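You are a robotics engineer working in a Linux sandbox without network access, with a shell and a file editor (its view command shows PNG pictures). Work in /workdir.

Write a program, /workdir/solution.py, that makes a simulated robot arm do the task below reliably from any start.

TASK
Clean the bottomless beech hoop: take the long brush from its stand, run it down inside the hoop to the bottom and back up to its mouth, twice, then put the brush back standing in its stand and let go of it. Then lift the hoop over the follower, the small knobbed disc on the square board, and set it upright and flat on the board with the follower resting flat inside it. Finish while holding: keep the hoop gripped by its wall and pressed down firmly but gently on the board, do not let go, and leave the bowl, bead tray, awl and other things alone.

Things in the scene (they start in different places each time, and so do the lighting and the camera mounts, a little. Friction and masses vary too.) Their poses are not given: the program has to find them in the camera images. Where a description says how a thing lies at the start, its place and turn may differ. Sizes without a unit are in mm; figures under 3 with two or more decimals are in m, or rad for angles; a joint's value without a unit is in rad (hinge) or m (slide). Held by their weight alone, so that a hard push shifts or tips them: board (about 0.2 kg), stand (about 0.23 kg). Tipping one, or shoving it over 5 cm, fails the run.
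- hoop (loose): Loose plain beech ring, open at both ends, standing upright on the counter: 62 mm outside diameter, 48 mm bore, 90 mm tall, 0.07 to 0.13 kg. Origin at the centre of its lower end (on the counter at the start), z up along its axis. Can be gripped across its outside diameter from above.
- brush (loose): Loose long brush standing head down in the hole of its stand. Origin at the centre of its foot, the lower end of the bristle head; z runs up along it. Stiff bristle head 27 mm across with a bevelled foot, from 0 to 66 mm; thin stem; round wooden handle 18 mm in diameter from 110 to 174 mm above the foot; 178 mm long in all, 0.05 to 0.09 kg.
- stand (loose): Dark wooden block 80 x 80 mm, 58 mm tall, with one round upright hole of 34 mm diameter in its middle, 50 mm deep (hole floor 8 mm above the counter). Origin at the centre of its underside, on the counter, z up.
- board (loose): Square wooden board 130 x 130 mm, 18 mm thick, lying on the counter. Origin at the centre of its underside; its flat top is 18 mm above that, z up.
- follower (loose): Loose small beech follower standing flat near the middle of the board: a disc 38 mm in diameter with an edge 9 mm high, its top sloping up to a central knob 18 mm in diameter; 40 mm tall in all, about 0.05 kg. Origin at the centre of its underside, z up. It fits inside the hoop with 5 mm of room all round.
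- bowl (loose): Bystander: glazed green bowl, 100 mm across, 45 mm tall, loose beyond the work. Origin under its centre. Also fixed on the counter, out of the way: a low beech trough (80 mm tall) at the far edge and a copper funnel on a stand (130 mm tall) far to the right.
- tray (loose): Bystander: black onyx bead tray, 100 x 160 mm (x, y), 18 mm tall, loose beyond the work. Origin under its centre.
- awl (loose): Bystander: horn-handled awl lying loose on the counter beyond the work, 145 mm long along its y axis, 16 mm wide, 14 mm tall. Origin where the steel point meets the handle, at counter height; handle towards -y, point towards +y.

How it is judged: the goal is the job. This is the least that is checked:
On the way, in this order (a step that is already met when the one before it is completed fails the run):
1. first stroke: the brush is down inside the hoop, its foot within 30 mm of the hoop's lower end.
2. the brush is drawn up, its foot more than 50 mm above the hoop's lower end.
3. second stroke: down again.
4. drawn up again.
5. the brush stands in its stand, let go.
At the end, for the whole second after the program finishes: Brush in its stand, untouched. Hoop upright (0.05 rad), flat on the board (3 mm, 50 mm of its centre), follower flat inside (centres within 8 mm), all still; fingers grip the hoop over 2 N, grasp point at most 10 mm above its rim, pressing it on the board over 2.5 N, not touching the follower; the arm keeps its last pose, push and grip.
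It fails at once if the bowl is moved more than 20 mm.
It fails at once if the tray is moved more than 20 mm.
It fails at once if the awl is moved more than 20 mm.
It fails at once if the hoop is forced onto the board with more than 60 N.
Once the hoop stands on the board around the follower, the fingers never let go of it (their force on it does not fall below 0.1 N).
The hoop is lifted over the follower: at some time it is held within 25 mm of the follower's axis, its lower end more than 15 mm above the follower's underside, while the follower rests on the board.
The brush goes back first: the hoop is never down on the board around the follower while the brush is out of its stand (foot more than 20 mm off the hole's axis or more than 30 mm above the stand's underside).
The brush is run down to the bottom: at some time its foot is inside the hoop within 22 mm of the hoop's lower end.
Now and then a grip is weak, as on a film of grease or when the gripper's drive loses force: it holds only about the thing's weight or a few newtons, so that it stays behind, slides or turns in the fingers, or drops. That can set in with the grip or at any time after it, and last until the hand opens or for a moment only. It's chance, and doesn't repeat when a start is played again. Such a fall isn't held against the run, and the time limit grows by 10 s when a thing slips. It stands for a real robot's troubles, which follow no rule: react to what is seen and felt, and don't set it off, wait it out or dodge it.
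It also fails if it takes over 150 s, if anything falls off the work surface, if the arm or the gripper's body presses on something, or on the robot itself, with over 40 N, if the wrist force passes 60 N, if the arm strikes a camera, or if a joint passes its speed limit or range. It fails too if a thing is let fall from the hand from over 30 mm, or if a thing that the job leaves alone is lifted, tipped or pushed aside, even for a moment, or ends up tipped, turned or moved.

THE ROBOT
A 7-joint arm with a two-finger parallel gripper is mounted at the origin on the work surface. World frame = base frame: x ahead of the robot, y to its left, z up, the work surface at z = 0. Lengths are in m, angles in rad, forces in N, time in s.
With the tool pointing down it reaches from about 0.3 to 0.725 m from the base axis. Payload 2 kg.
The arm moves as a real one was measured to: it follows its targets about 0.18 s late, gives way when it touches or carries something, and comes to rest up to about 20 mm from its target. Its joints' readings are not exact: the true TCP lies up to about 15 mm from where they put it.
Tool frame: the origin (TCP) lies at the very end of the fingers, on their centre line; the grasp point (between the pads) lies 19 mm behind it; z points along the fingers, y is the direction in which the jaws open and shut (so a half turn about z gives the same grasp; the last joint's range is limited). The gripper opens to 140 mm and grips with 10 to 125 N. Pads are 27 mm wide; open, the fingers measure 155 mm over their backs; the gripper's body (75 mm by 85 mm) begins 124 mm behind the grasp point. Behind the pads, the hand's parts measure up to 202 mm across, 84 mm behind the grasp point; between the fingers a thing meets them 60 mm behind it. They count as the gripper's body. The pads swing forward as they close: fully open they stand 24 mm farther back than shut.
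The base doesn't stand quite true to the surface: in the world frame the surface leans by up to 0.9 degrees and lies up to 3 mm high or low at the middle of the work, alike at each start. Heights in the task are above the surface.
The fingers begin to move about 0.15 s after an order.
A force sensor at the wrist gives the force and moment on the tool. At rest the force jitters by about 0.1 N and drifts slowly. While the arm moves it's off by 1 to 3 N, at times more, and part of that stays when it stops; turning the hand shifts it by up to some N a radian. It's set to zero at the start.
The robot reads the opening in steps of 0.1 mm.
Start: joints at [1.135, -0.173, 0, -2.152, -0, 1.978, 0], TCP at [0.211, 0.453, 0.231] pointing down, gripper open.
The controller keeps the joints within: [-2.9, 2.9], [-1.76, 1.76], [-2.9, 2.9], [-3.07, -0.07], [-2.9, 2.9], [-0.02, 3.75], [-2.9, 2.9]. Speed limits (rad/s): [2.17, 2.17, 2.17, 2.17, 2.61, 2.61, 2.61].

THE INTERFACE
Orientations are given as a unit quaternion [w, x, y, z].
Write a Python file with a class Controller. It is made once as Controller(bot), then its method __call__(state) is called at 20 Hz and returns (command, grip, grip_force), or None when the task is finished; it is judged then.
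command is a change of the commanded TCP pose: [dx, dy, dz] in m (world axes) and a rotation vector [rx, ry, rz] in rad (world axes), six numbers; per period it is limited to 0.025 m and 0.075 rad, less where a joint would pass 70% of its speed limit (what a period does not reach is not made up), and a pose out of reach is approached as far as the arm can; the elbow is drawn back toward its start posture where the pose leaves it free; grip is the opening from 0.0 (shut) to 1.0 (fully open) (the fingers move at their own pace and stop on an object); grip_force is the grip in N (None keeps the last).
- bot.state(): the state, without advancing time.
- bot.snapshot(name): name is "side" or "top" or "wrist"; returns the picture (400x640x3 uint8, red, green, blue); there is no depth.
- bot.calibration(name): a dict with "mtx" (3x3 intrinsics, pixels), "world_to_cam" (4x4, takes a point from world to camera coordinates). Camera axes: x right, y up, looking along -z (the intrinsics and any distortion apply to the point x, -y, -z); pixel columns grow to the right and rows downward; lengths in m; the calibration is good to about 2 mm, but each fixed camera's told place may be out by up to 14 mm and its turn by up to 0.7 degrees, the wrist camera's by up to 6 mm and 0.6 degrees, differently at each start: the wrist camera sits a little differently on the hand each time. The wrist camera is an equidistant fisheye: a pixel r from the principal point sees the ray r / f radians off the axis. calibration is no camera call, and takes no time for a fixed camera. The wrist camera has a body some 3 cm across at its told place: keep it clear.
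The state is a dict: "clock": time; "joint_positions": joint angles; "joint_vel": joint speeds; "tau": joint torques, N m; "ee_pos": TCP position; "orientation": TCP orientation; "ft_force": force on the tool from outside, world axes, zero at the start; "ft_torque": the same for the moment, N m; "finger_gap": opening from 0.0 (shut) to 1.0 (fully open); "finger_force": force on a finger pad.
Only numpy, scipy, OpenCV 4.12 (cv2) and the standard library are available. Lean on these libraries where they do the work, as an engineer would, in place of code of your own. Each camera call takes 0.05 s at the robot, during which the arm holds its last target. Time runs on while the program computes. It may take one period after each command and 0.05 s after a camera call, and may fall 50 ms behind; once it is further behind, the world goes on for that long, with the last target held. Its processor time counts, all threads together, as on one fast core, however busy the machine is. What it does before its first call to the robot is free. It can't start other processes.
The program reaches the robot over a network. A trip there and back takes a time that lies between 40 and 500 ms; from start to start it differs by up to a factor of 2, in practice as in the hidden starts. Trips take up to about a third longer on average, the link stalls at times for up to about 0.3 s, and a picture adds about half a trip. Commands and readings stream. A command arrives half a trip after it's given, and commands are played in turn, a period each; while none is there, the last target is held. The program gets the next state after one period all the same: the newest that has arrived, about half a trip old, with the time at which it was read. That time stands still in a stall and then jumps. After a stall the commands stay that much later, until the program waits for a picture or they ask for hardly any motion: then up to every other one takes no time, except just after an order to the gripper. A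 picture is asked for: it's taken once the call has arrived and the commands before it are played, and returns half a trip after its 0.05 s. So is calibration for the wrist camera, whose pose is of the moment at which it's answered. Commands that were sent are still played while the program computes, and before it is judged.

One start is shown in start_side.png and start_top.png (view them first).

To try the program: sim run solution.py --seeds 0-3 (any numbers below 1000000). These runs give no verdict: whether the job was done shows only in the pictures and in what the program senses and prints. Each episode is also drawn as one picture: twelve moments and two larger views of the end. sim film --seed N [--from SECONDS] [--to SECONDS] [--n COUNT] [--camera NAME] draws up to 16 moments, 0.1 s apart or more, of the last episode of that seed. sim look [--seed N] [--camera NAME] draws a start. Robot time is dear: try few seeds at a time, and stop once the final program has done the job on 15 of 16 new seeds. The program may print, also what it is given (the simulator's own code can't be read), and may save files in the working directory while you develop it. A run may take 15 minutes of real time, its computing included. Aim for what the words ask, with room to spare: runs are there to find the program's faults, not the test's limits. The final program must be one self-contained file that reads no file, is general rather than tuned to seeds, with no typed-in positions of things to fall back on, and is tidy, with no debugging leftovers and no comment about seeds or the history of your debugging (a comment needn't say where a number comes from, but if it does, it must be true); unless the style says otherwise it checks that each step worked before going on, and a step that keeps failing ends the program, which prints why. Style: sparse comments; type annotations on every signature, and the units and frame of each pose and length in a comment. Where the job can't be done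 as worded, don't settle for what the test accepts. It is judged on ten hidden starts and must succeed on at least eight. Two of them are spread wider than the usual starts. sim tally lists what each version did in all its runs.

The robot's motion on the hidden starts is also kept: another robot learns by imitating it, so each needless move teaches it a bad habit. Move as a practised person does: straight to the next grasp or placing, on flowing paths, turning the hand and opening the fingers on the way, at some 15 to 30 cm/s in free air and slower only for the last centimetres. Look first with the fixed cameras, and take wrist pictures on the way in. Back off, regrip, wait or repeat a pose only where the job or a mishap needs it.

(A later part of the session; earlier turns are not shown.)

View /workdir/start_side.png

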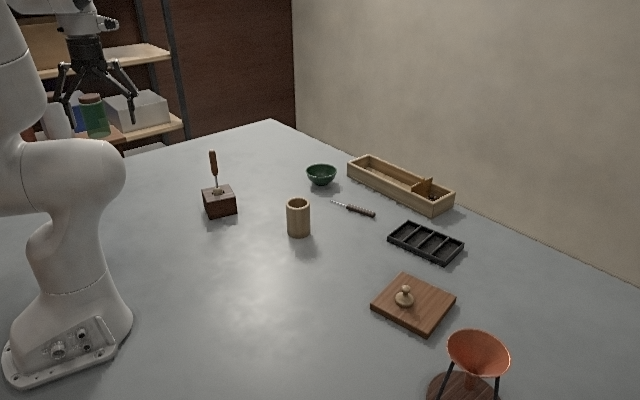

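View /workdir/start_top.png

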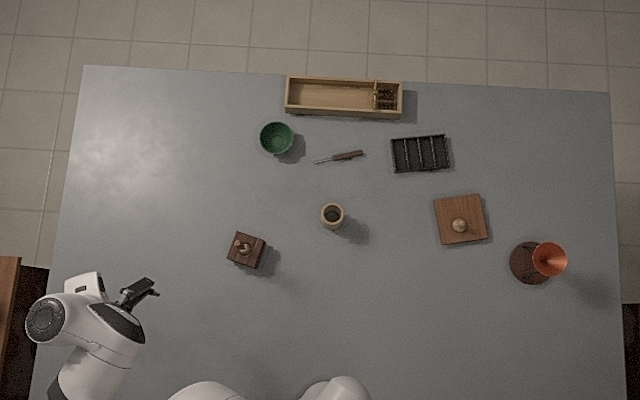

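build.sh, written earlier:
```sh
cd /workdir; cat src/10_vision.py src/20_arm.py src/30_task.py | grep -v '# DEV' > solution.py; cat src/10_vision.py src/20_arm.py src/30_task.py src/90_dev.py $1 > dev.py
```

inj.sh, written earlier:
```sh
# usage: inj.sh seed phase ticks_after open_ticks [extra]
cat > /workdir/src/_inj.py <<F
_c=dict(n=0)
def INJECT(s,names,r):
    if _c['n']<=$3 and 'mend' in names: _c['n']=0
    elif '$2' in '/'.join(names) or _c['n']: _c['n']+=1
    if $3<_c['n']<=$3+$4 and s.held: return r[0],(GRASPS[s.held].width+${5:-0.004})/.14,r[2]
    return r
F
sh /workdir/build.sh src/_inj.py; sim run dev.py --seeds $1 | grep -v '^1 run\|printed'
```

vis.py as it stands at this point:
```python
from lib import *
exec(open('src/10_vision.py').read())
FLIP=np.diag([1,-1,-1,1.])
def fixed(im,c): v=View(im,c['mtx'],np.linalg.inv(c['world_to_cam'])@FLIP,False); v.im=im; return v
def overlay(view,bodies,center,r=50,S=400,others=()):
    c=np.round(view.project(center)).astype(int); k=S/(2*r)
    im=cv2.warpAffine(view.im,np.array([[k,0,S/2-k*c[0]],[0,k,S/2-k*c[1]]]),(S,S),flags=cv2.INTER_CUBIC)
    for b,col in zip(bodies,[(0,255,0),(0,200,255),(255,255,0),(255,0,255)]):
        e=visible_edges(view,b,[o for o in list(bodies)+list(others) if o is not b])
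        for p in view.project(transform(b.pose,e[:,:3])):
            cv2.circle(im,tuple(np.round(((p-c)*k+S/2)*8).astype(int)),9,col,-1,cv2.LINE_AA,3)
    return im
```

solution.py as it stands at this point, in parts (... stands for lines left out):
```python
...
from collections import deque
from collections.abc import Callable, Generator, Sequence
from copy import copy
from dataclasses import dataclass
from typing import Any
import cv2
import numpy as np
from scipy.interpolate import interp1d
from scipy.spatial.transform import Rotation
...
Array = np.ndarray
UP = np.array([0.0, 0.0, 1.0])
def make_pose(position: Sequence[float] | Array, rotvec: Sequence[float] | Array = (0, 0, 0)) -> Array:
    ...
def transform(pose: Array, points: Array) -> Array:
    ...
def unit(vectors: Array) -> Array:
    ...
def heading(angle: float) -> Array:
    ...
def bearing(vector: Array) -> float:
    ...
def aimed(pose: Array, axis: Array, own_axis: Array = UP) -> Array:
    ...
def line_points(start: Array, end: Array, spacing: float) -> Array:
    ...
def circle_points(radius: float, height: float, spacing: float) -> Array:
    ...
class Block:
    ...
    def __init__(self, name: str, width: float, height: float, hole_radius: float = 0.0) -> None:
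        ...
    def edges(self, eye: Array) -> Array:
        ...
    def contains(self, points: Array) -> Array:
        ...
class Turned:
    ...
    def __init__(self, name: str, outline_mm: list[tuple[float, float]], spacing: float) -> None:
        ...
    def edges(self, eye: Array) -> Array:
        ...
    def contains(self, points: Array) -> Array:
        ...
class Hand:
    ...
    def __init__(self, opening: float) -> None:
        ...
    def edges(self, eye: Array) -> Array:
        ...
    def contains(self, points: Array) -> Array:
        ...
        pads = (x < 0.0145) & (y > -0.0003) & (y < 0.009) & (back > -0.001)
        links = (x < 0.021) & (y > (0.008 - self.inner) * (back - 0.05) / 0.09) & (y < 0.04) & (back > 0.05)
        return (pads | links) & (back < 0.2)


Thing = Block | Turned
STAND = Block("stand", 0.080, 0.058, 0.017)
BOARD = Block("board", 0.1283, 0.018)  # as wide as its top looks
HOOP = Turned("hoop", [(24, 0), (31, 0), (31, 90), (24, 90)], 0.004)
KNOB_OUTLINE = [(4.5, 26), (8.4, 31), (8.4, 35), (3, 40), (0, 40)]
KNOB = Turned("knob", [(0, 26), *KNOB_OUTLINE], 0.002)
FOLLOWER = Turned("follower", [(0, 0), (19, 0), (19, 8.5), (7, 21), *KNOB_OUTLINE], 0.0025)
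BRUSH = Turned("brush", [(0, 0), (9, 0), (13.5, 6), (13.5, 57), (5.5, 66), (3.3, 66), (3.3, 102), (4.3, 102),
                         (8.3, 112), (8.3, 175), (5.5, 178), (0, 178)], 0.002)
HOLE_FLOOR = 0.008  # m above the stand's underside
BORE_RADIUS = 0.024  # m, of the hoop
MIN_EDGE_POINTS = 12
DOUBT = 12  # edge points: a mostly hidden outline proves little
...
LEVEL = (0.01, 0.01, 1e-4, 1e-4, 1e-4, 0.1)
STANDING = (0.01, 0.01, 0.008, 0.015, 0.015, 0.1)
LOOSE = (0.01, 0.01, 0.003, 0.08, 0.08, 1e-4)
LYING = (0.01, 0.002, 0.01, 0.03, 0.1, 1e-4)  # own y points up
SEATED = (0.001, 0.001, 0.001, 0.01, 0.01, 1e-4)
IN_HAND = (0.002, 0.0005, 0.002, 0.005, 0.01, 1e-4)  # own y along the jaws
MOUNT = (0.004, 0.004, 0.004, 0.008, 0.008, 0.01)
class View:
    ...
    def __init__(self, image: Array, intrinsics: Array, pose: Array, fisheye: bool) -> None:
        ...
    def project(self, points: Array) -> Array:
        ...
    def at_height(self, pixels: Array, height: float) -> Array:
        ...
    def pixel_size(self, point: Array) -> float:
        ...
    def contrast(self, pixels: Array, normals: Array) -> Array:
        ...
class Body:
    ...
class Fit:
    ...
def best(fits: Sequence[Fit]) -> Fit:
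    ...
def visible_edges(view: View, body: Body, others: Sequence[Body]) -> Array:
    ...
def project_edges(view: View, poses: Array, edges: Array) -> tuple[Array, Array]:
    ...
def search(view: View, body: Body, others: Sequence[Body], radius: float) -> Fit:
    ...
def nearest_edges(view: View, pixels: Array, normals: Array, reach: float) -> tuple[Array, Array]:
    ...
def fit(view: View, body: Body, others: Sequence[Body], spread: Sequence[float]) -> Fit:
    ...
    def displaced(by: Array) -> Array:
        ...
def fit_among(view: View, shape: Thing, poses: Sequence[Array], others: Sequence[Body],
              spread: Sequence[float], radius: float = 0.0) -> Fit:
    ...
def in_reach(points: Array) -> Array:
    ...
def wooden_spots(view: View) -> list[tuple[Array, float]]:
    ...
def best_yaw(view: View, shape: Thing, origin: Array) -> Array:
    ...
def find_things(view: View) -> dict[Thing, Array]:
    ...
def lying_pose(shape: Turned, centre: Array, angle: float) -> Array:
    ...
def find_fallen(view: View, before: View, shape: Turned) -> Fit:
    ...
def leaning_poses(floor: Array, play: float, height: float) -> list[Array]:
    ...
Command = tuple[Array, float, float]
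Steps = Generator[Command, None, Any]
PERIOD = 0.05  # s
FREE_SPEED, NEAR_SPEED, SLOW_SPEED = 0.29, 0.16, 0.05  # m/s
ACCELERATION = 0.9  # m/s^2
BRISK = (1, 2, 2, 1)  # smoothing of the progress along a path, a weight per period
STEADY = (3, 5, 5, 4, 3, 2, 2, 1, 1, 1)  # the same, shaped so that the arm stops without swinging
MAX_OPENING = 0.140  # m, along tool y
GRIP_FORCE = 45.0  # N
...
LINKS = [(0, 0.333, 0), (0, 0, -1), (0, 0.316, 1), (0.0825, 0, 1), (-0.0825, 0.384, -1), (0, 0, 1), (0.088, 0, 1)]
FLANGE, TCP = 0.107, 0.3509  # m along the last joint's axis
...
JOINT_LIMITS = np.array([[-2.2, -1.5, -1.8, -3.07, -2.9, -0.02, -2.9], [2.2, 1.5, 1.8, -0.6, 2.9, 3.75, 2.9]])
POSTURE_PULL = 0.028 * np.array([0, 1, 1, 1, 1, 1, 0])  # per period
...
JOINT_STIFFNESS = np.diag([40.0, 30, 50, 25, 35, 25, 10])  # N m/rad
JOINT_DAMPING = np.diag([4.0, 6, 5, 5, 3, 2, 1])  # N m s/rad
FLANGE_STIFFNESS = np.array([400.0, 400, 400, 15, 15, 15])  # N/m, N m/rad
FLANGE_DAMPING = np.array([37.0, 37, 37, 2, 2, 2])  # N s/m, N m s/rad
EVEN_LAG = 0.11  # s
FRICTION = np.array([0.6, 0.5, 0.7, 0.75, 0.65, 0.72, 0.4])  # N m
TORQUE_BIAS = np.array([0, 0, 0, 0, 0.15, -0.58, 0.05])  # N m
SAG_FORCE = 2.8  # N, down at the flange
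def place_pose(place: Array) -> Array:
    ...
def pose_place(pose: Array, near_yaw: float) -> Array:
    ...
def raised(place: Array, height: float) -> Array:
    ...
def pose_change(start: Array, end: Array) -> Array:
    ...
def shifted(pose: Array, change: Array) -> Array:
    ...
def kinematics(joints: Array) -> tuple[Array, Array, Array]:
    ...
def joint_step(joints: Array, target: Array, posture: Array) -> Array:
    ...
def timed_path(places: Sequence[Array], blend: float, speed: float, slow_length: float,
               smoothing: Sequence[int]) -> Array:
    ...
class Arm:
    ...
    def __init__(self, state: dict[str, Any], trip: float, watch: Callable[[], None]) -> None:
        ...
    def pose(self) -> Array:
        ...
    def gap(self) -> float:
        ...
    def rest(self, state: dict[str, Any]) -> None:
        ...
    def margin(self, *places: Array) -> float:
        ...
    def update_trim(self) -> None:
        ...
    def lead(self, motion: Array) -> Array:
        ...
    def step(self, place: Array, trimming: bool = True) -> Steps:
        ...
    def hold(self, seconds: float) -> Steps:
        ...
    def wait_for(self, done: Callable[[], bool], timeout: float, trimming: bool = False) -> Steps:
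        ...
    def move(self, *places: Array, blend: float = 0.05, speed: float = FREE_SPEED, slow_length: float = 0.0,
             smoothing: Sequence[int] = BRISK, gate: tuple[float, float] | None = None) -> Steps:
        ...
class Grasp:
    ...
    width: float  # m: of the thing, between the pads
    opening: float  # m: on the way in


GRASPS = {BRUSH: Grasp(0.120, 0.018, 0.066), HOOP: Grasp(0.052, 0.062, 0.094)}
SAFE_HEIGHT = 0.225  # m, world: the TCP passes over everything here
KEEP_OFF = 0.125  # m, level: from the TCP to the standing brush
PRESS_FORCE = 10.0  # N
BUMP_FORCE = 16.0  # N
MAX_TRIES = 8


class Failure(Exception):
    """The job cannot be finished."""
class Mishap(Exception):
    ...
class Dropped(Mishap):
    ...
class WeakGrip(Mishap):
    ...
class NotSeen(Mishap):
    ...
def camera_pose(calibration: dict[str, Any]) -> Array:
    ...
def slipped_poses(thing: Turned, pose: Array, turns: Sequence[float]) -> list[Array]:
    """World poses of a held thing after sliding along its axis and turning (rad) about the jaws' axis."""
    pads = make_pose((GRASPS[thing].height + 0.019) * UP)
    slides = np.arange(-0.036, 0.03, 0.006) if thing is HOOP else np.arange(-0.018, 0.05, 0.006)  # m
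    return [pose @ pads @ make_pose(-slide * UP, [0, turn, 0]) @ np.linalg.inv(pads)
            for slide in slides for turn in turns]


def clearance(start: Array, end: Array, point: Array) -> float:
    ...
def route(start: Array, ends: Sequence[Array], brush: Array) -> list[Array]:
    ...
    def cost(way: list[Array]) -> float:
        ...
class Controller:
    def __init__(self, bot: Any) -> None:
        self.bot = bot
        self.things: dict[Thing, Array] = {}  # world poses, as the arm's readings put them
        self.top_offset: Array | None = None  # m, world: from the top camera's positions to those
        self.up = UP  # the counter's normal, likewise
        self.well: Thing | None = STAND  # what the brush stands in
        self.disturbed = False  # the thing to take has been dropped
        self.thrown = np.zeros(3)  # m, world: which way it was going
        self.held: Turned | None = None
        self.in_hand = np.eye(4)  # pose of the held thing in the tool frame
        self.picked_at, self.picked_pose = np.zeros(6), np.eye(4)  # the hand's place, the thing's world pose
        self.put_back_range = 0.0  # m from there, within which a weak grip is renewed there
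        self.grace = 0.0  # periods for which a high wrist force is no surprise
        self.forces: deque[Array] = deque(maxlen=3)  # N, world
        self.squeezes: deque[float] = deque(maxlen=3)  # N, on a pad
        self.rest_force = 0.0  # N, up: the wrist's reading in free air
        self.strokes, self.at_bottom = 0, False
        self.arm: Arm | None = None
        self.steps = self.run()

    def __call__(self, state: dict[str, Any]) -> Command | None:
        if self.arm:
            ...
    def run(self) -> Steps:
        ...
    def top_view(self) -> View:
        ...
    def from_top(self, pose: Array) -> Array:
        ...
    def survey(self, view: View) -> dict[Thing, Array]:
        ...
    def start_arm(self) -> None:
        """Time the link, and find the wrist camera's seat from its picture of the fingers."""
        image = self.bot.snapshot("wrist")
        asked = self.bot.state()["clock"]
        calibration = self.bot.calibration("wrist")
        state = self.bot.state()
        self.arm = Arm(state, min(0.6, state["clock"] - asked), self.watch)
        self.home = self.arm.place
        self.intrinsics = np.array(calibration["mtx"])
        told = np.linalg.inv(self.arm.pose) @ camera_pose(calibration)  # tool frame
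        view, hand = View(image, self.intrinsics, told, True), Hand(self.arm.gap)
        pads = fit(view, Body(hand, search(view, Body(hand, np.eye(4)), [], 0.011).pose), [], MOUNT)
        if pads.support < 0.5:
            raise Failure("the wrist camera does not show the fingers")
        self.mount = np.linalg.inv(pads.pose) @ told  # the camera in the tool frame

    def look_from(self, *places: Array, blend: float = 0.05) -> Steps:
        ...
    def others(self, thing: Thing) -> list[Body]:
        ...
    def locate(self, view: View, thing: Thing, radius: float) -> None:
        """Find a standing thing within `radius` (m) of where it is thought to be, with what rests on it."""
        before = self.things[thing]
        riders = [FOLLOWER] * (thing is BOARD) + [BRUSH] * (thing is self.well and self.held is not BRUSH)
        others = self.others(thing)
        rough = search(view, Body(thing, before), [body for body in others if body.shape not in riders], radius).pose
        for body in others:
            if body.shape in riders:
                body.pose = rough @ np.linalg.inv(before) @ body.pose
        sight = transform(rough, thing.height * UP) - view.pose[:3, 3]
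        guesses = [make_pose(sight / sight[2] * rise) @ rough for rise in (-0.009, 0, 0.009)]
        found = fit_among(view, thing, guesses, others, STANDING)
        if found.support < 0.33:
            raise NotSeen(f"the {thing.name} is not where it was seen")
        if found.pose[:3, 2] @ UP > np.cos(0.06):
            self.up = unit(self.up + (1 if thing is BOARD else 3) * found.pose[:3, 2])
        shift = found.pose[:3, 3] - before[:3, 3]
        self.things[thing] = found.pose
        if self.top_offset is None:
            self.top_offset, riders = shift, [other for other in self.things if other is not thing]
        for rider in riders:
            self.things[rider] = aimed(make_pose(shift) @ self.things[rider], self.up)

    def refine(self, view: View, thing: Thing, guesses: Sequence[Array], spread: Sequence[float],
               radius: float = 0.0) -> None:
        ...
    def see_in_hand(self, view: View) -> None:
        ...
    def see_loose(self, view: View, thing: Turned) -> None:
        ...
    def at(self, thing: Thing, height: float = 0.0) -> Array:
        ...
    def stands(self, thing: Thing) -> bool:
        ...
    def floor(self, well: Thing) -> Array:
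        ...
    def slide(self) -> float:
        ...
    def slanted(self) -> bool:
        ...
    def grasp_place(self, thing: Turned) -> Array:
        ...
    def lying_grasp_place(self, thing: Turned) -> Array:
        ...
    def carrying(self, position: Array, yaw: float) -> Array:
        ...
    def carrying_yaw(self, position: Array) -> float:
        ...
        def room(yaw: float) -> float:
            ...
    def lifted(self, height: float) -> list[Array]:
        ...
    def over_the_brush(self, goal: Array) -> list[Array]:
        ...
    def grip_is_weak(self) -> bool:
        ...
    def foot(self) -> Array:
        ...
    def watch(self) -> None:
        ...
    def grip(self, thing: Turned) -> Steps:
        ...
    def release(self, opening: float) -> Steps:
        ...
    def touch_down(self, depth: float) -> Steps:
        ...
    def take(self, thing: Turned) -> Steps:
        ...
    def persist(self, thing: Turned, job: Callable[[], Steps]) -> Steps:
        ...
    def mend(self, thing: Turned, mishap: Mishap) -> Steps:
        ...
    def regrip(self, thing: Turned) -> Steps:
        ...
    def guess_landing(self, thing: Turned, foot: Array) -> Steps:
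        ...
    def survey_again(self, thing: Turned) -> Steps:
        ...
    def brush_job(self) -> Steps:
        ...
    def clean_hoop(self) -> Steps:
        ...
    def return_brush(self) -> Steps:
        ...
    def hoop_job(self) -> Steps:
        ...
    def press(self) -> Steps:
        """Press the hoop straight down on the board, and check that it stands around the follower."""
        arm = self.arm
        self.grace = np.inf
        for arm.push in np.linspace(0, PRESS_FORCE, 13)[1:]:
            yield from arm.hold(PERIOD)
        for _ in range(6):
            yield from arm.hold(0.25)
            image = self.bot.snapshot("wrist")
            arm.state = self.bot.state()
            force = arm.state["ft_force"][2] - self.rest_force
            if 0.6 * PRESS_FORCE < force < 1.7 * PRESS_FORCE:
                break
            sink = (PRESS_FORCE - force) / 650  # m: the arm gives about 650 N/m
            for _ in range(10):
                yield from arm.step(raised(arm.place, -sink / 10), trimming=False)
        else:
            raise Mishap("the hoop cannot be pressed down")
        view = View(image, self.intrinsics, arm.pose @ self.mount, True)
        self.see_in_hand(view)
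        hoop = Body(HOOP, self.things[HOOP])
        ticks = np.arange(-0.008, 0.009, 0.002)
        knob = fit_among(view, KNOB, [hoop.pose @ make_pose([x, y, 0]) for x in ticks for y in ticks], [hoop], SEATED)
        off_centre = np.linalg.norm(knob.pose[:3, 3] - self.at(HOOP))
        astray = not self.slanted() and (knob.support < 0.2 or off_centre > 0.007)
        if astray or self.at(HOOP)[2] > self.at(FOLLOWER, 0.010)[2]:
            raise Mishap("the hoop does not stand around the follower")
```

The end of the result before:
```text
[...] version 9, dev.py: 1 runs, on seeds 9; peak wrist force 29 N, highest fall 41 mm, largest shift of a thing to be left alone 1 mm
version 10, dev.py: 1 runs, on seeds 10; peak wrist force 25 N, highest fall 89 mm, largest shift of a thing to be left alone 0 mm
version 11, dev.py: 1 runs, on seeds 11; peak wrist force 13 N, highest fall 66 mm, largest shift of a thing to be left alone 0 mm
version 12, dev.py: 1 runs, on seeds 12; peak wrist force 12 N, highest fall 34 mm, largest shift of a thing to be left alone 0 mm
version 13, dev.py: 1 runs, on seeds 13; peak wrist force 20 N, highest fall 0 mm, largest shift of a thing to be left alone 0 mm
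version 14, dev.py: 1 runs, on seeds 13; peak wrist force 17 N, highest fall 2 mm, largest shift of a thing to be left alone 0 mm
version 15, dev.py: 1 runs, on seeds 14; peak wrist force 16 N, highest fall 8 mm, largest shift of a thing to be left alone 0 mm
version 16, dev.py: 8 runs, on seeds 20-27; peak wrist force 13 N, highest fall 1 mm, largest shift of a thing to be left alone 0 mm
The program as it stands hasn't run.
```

```bash
cd /workdir && sed -n 294,326p src/30_task.py; cat rep.py | head -60; ls data | tail -10
```

```text
        return max(bearing(position) + np.array([0, 0.5, -0.5, 1, -1, 1.5, -1.5]), key=room)

    def lifted(self, height: float) -> list[Array]:
        """Places that bring the held thing straight up until its lower end is at a world height (m)."""
        arm = self.arm
        foot = transform(place_pose(arm.place), self.in_hand[:3, 3])
        lean = np.arccos(np.clip(place_pose(arm.place)[:3, :3] @ self.in_hand[:3, 2] @ self.up, -1, 1))
        if lean > 0.8:
            return [np.r_[arm.place[:2], SAFE_HEIGHT, arm.place[3:]]]
        if lean > 0.04 and self.held is BRUSH and self.well:
            foot = self.floor(self.well)[:3, 3] + 0.006 * UP
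            return [self.carrying(foot, arm.place[3]), self.carrying(foot + (height - foot[2]) * self.up, arm.place[3])]
        return [self.carrying(foot + max(0.0, height - foot[2]) * self.up, arm.place[3])]

    def over_the_brush(self, goal: Array) -> list[Array]:
        """Places that bring the empty hand to a goal place, high for as long as the brush is near."""
        start, brush = self.arm.place, self.at(BRUSH)[:2]
        line = np.linspace(start, goal, 25)
        line[:, 2] = np.maximum(line[:, 2], SAFE_HEIGHT + self.at(STAND)[2])
        near = np.flatnonzero(np.linalg.norm(line[:, :2] - brush, axis=1) < KEEP_OFF)
        if not self.stands(BRUSH) or abs(goal[4]) > 0.3:
            return [line[0], line[-1], goal]
        if start[2] > SAFE_HEIGHT - 0.01 and goal[2] > SAFE_HEIGHT - 0.02:
            return [goal]
        return [line[0], *line[near[-1:]], goal]

    # ------------------------------------------------------------------------------------ handling

    def grip_is_weak(self) -> bool:
        return max(self.squeezes) < 0.4 * GRIP_FORCE

    def foot(self) -> Array:
        """World position (m) of the held thing's lower end, as last read."""
import sys
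from lib import *
exec(open('solution.py').read())
exec(open('vis.py').read().split("FLIP=")[1].split('\n',2)[2])
SH=dict(stand=STAND,board=BOARD,hoop=HOOP,brush=BRUSH,follower=FOLLOWER,foll=FOLLOWER,knob=KNOB)
sh=lambda n:SH.get(n) or Hand(n)
def load(k):
    fs=sorted(glob.glob('data/run_*'))
    return pickle.load(open(fs[int(k)] if len(k)<5 else [f for f in fs if k in f][0],'rb'))
def view(L,i): im,K,p,f,_=L['views'][i]; v=View(im,K,p,f); v.im=im; return v
def sheet(L,S=320,pr=True):
    ims=[]
    for i in range(2,len(L['views'])):
        fs=[f for f in L['fits'] if f[0]==i]; v=view(L,i); last={}
        for f in fs:
            if pr and 'find_things' not in f[8]: print(' v',i,f[8],f[1],'shift',np.round((np.linalg.inv(f[2])@f[6])[:3,3]*1e3,1),'rot',np.round(np.degrees(R.from_matrix((np.linalg.inv(f[2])@f[6])[:3,:3]).as_rotvec()),1),'sup %.2f'%f[7],'at',np.round(f[6][:3,3]*1e3,1))
            if 'find_things' not in f[8] and (f[8]!='find_fallen*' or f[1] not in last or f[7]>last[f[1]][7]) and f[8]!='find_fallen': last[f[1]]=f
        if not last: ims.append(cv2.resize(v.im[:,120:520],(S,S))); continue
        f0=list(last.values())[0]
        ims.append(overlay(v,[Body(sh(n),f[6]) for n,f in last.items()],transform(f0[6],np.array([0,0,.05])),75 if 'board' in last else 55,S,[Body(sh(n),p) for n,p in f0[3][:1]]))
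    return ims
def timeline(L):
    o=[];prev=None
    for l in L['log']:
        n='/'.join(x for x in l['names'][1:] if x not in('step','persist','brush_job','move','hold'))
        if n!=prev: o.append(f"{l['st']['clock']:.1f} {n}");prev=n
    print(' | '.join(o)); print('cpu',[round(l['cpu'],2) for l in L['log'] if l['cpu']>.04],'delay',L['log'][0]['delay'])
def curves(L):
    g=L['log'];t=np.array([l['st']['clock'] for l in g]);d=g[0]['delay']
    wp=np.array([transform(pose(l['st']),l['wp']) for l in g]);ref=np.array([transform(place_pose(l['place']),l['wp']) for l in g])
    err=np.clip((wp-ref)*1e3,-12,12); F=np.array([l['st']['ft_force'] for l in g]);tr=np.array([l['trim'] for l in g])*1e3
    re=np.clip(np.degrees([pose_change(place_pose(l['place']),pose(l['st']))[3:] for l in g]),-2,2)
    return [('z ref/meas',[(t,ref[:,2]*1e3),(t,wp[:,2]*1e3),(t,[l['st']['finger_gap']*140 for l in g]),(t,[l['st']['finger_force'] for l in g])]),('err',[(t,err[:,i]) for i in range(3)]),('trim',[(t,tr[:,i]) for i in range(3)]),('rot',[(t,re[:,i]) for i in range(2)]),('F',[(t,F[:,i]) for i in range(3)])]
if __name__=='__main__':
    ims=[];P=[]
    for k in sys.argv[1:]:
        L=load(k);timeline(L);x=sheet(L);ims+=x+[x[0]*0]*(-len(x)%6) if x else [];P+=curves(L)
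    save('b.png',grid(ims,6));plot('a.png',P,1900,200 if len(P)>5 else 260)
still_1799218918.731.pkl
still_1799218919.513.pkl
still_1799218921.012.pkl
still_1799218921.085.pkl
still_1799218924.040.pkl
still_1799218924.923.pkl
still_1799218927.129.pkl
still_1799218927.331.pkl
still_1799218930.069.pkl
still_1799218930.698.pkl
```

```bash
cd /workdir && cat > t_board.py <<'E'
from rep import *
for k in range(-8,0):
    L=load(str(k));F=L['fits']
    b=[f for f in F if f[1]=='board' and f[8]=='locate*'][-1]
    fo=[f for f in F if f[1]=='follower' and f[8]=='refine*'][-1]
    kn=[f for f in F if f[1]=='knob'][-1]
    hp=[f for f in F if f[1]=='hoop' and f[0]==kn[0]][-1]
    v=view(L,b[0]);oth=[Body(sh(n),p) for n,p in b[3]];fo_oth=[Body(sh(n),p) for n,p in fo[3]]
    sight=fo[6][:3,3]-v.pose[:3,3];sight/=sight[2]
    print(k,'sight',np.round(sight[:2],2),'knob-foll',np.round((kn[6]-fo[6])[:3,3]*1e3,1),'hoop-foll',np.round((hp[6]-fo[6])[:3,3]*1e3,1),'prior z-fit z %.1f'%((b[2]-b[6])[2,3]*1e3),end=' | ')
    for w in (.1283,.1293,.130):
        B=Block('board',w,.018);r=fit(v,Body(B,b[6]),oth,STANDING)
        d=r.pose[:3,3]-b[6][:3,3]
        f=fit(v,Body(FOLLOWER,make_pose(d)@fo[6]),fo_oth,LEVEL)
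        e=(kn[6]-f.pose)[:3,3]*1e3
        print('%.1f/%.1f'%(np.hypot(*e[:2]),(hp[6]-f.pose)[2,3]*1e3),end=' ')
    print()
E
python3 t_board.py
```

```text
-8 sight [-0.16  0.26] knob-foll [-1.4  0.5 -3.9] hoop-foll [-4.2  2.2 -3.6] prior z-fit z -7.9 | 1.4/-4.1 1.9/-1.5 2.3/0.1 
-7 sight [-0.22  0.26] knob-foll [-0.3 -1.1 -6.6] hoop-foll [-3.1  2.1 -6.6] prior z-fit z -9.8 | 1.0/-6.1 0.8/-4.0 1.0/-2.4 
-6 sight [-0.27  0.16] knob-foll [-3.9 -1.3 -4.2] hoop-foll [-5.3  0.8 -4.1] prior z-fit z 1.2 | 4.1/-4.5 4.4/-2.0 4.8/-0.2 
-5 sight [-0.23  0.18] knob-foll [-3.6 -2.4 -4.9] hoop-foll [-4.5  1.6 -4.8] prior z-fit z -1.9 | 4.3/-4.6 4.6/-2.1 4.8/-0.4 
-4 sight [-0.14  0.27] knob-foll [-4.2  0.1 -6.3] hoop-foll [-5.1  3.4 -6.4] prior z-fit z -9.8 | 4.1/-6.6 4.3/-4.1 4.5/-2.5 
-3 sight [-0.27 -0.16] knob-foll [-1.8  0.7  5.6] hoop-foll [-2.6 -0.4  5.3] prior z-fit z 2.2 | 2.0/5.5 2.4/7.9 2.8/9.6 
-2 sight [-0.17  0.25] knob-foll [-5.   0.9 -6.6] hoop-foll [-4.5  4.  -6.7] prior z-fit z -9.2 | 5.1/-7.3 5.4/-4.8 5.8/-2.9 
-1 sight [-0.11 -0.4 ] knob-foll [-3.7  0.6  2.2] hoop-foll [-0.7 -1.7  2.1] prior z-fit z 3.9 | 3.8/2.9 4.0/5.1 4.3/6.7
```

```bash
cd /workdir && cat ed.py && python3 - <<'E'
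def sub(f,a,b):
    s=open(f).read(); assert s.count(a)==1,(a,s.count(a)); open(f,'w').write(s.replace(a,b))
V,T='src/10_vision.py','src/30_task.py'
sub(V,'Block("board", 0.1283, 0.018)','Block("board", 0.129, 0.018)')
sub(T,'PRESS_FORCE = 10.0','PRESS_FORCE = 11.0')
sub(T,'if 0.6 * PRESS_FORCE < force < 1.7 * PRESS_FORCE:','if 0.65 * PRESS_FORCE < force < 1.6 * PRESS_FORCE:')
sub(T,'''        shift = found.pose[:3, 3] - before[:3, 3]
''','''        if thing is BOARD:  # so flat a thing shows its distance poorly: the height expected counts as much
            found.pose[:3, 3] += sight / sight[2] * (before[2, 3] - found.pose[2, 3]) / 2
        shift = found.pose[:3, 3] - before[:3, 3]
''')
sub(T,'np.arange(-0.036, 0.03, 0.006) if','np.arange(-0.042, 0.03, 0.006) if')
sub(T,'''        self.arm: Arm | None = None
''','''        self.arm: Arm | None = None
        self.home = np.zeros(6)  # the hand's place at the start
        self.intrinsics, self.mount = np.eye(3), np.eye(4)  # of the wrist camera; its pose in the tool frame
        self.first_view: View | None = None
''')
sub(T,"self.mount = np.linalg.inv(pads.pose) @ told  # the camera in the tool frame","self.mount = np.linalg.inv(pads.pose) @ told")
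s=open(T).read()
i=s.index('        view = View(image, self.intrinsics, arm.pose @ self.mount, True)\n        self.see_in_hand(view)\n        hoop =')
s=s[:i]+'''        self.check_seated(View(image, self.intrinsics, arm.pose @ self.mount, True))
        print(f"Done: the hoop is held on the board with {force:.1f} N.")

    def check_seated(self, view: View) -> None:
        """The hoop must be down on the board, with the follower's knob in the middle of its bore."""
        self.see_in_hand(view)
        hoop = Body(HOOP, self.things[HOOP])
        if self.at(HOOP)[2] > self.at(FOLLOWER, 0.010)[2]:
            raise Mishap("the hoop is not down on the board")
        if self.slanted() or self.slide() < -0.015:  # the camera cannot look down the bore
            return
        ticks = np.arange(-0.008, 0.009, 0.002)  # m, hoop frame
        knob = fit_among(view, KNOB, [hoop.pose @ make_pose([x, y, 0]) for x in ticks for y in ticks], [hoop], SEATED)
        print(f"end: knob {knob.support:.2f}", np.round((knob.pose[:3, 3] - self.at(HOOP)) * 1e3, 1), f"gap {self.at(HOOP)[2] - self.at(FOLLOWER)[2]:.4f} tilt {np.degrees(np.arccos(hoop.pose[:3, 2] @ self.things[BOARD][:3, 2])):.1f}")  # DEVP
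        if knob.support < 0.2 or np.linalg.norm(knob.pose[:3, 3] - self.at(HOOP)) > 0.007:
            raise Mishap("the hoop does not stand around the follower")
'''
open(T,'w').write(s)
E
sh build.sh; cat inj.sh; awk 'length>120' solution.py; sh inj.sh 11 hoop_job/look_from 24 4; python3 rep.py -1
```

```text
def sub(s,a,b):
    assert s.count(a)==1,(s.count(a),a); return s.replace(a,b)
def between(s,a,b,new):
    i=s.index(a); j=s.index(b,i) if b else len(s); return s[:i]+new+s[j:]
# usage: inj.sh seed phase ticks_after open_ticks [extra]
cat > /workdir/src/_inj.py <<F
_c=dict(n=0)
def INJECT(s,names,r):
    if _c['n']<=$3 and 'mend' in names: _c['n']=0
    elif '$2' in '/'.join(names) or _c['n']: _c['n']+=1
    if $3<_c['n']<=$3+$4 and s.held: return r[0],(GRASPS[s.held].width+${5:-0.004})/.14,r[2]
    return r
F
sh /workdir/build.sh src/_inj.py; sim run dev.py --seeds $1 | grep -v '^1 run\|printed'
seed 11: ran (60.81 s, 0.93 s of it while the program computed)
  peaks (forces smoothed over 0.04 s; joint_speed as a share of its limit): {'wrist_N': 18.26, 'joint_speed': 0.36}
    27.9 s: the grip on the hoop is weak.
    28.0 s: the hoop slipped out of the fingers.
    31.1 s: the hoop is not where it was seen.
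    43.4 s: the hand ran into something.
    Done: the hoop is held on the board with 10.9 N.
    log 2643.631
seed 11 drawn, picture: /workdir/pics/film_44_11.png
1.6 take/look_from | 5.7 take | 6.9 take/grip/wait_for | 7.9 clean_hoop/look_from | 11.5 clean_hoop | 14.7 return_brush/look_from | 18.4 return_brush | 18.8 return_brush/wait_for | 19.2 return_brush | 20.2 return_brush/release | 20.4 take/look_from | 24.1 take | 25.0 take/grip/wait_for | 25.9 hoop_job/look_from | 27.9 mend/regrip | 28.0 mend | 28.8 take/look_from | 31.1 mend/release | 31.6 mend/survey_again | 35.2 take/look_from | 41.8 take | 43.1 take/grip/wait_for | 43.4 mend/release | 43.6 take/look_from | 46.4 take | 47.8 take/grip/wait_for | 48.6 hoop_job/look_from | 54.8 hoop_job | 55.9 hoop_job/wait_for | 57.1 hoop_job | 57.6 hoop_job/press | 59.2 
cpu [0.1, 0.07, 0.06, 0.06, 0.05, 0.08, 1.23, 0.04, 0.17, 0.04, 0.17, 0.09] delay 13
 v 2 locate* stand shift [-0.4  1.9  5.9] rot [ 0.2 -0.4  0. ] sup 0.64 at [477.  -63.5   5.9]
 v 2 see_loose brush shift [-0.6  0.3 -0.2] rot [-0.9  0.3  0. ] sup 0.60 at [476.6 -64.   13.6]
 v 3 see_in_hand brush shift [-1.9  0.1  0.2] rot [-0.  -0.1 -0. ] sup 0.56 at [624.6 278.2 132.7]
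 v 3 locate* hoop shift [ 2.7  0.5 -7.4] rot [-0.7 -1.2  0.6] sup 0.75 at [631.1 285.   -1.5]
 v 4 see_in_hand brush shift [-0.5  0.2  1.3] rot [-0.1  0.   0. ] sup 0.59 at [473. -63.  97.]
 v 4 locate* stand shift [-1.5  1.1  4.6] rot [-1.1  0.2 -0.4] sup 0.73 at [475.5 -64.5  10.5]
 v 5 locate* hoop shift [-0.7 -1.6  3.3] rot [ 0.2 -0.4 -0. ] sup 0.71 at [628.7 285.2   1.8]
 v 6 locate* hoop shift [ -1.3  -2.4 -10.5] rot [ 0.   0.1 -0. ] sup 0.12 at [567.9  36.7  -8.8]
 v 7 find_fallen* hoop shift [-35.9  -0.3  14.9] rot [ 2.8 52.8 -1.4] sup 0.79 at [559.1  65.8  30.7]
 v 7 find_fallen hoop shift [-0.1 -0.1 -0.1] rot [ 0.2  0.  -0. ] sup 0.79 at [559.1  65.9  30.6]
 v 7 find_fallen* hoop shift [-18.2  -7.7   0. ] rot [ 0. -0. -0.] sup 0.23 at [511.1  21.9  18. ]
 v 7 find_fallen hoop shift [0.1 0.1 0. ] rot [ 0.2 -0.1 -0. ] sup 0.23 at [511.2  22.   18. ]
 v 7 find_fallen* hoop shift [ 0.7 -0.  47.6] rot [   0.3 -146.2    0.9] sup 0.40 at [599.2 286.6  31. ]
 v 7 find_fallen hoop shift [-0.  0.  0.] rot [-0.  0. -0.] sup 0.00 at [599.2 286.6  31. ]
 v 7 find_fallen* hoop shift [ -6.   -3.3 -18. ] rot [-0.   0.   0.1] sup 0.83 at [595.8 284.   -0. ]
 v 7 find_fallen hoop shift [-0.  0.  0.] rot [-0. -0.  0.] sup 0.00 at [595.8 284.   -0. ]
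 v 8 refine* hoop shift [-5.4 -1.4 10.4] rot [-1.5 -0.6 -0. ] sup 0.51 at [579.   56.8  34.6]
 v 9 refine* hoop shift [ 0.6 -3.4 -0.2] rot [-2.7  2.   0. ] sup 0.69 at [579.6  56.6  31.2]
 v 10 see_in_hand hoop shift [ 3.9 -0.2 -2.7] rot [ 0.  -0.3 -0. ] sup 0.70 at [ 388.8 -342.8   80.8]
 v 10 locate* board shift [-0.1  0.5  3.2] rot [-0.1  0.6  0.6] sup 0.75 at [ 465.1 -373.4    9. ]
 v 10 refine* follower shift [-0.2  1.9  0. ] rot [ 0. -0. -0.] sup 0.57 at [ 440.8 -386.8   27. ]
 v 11 see_in_hand hoop shift [ 0.8 -0.1 -0.1] rot [ 0.  -0.2 -0. ] sup 0.73 at [ 439.5 -386.9   28.7]
```

View /workdir/pics/film_44_11.png

View /workdir/pics/a.png

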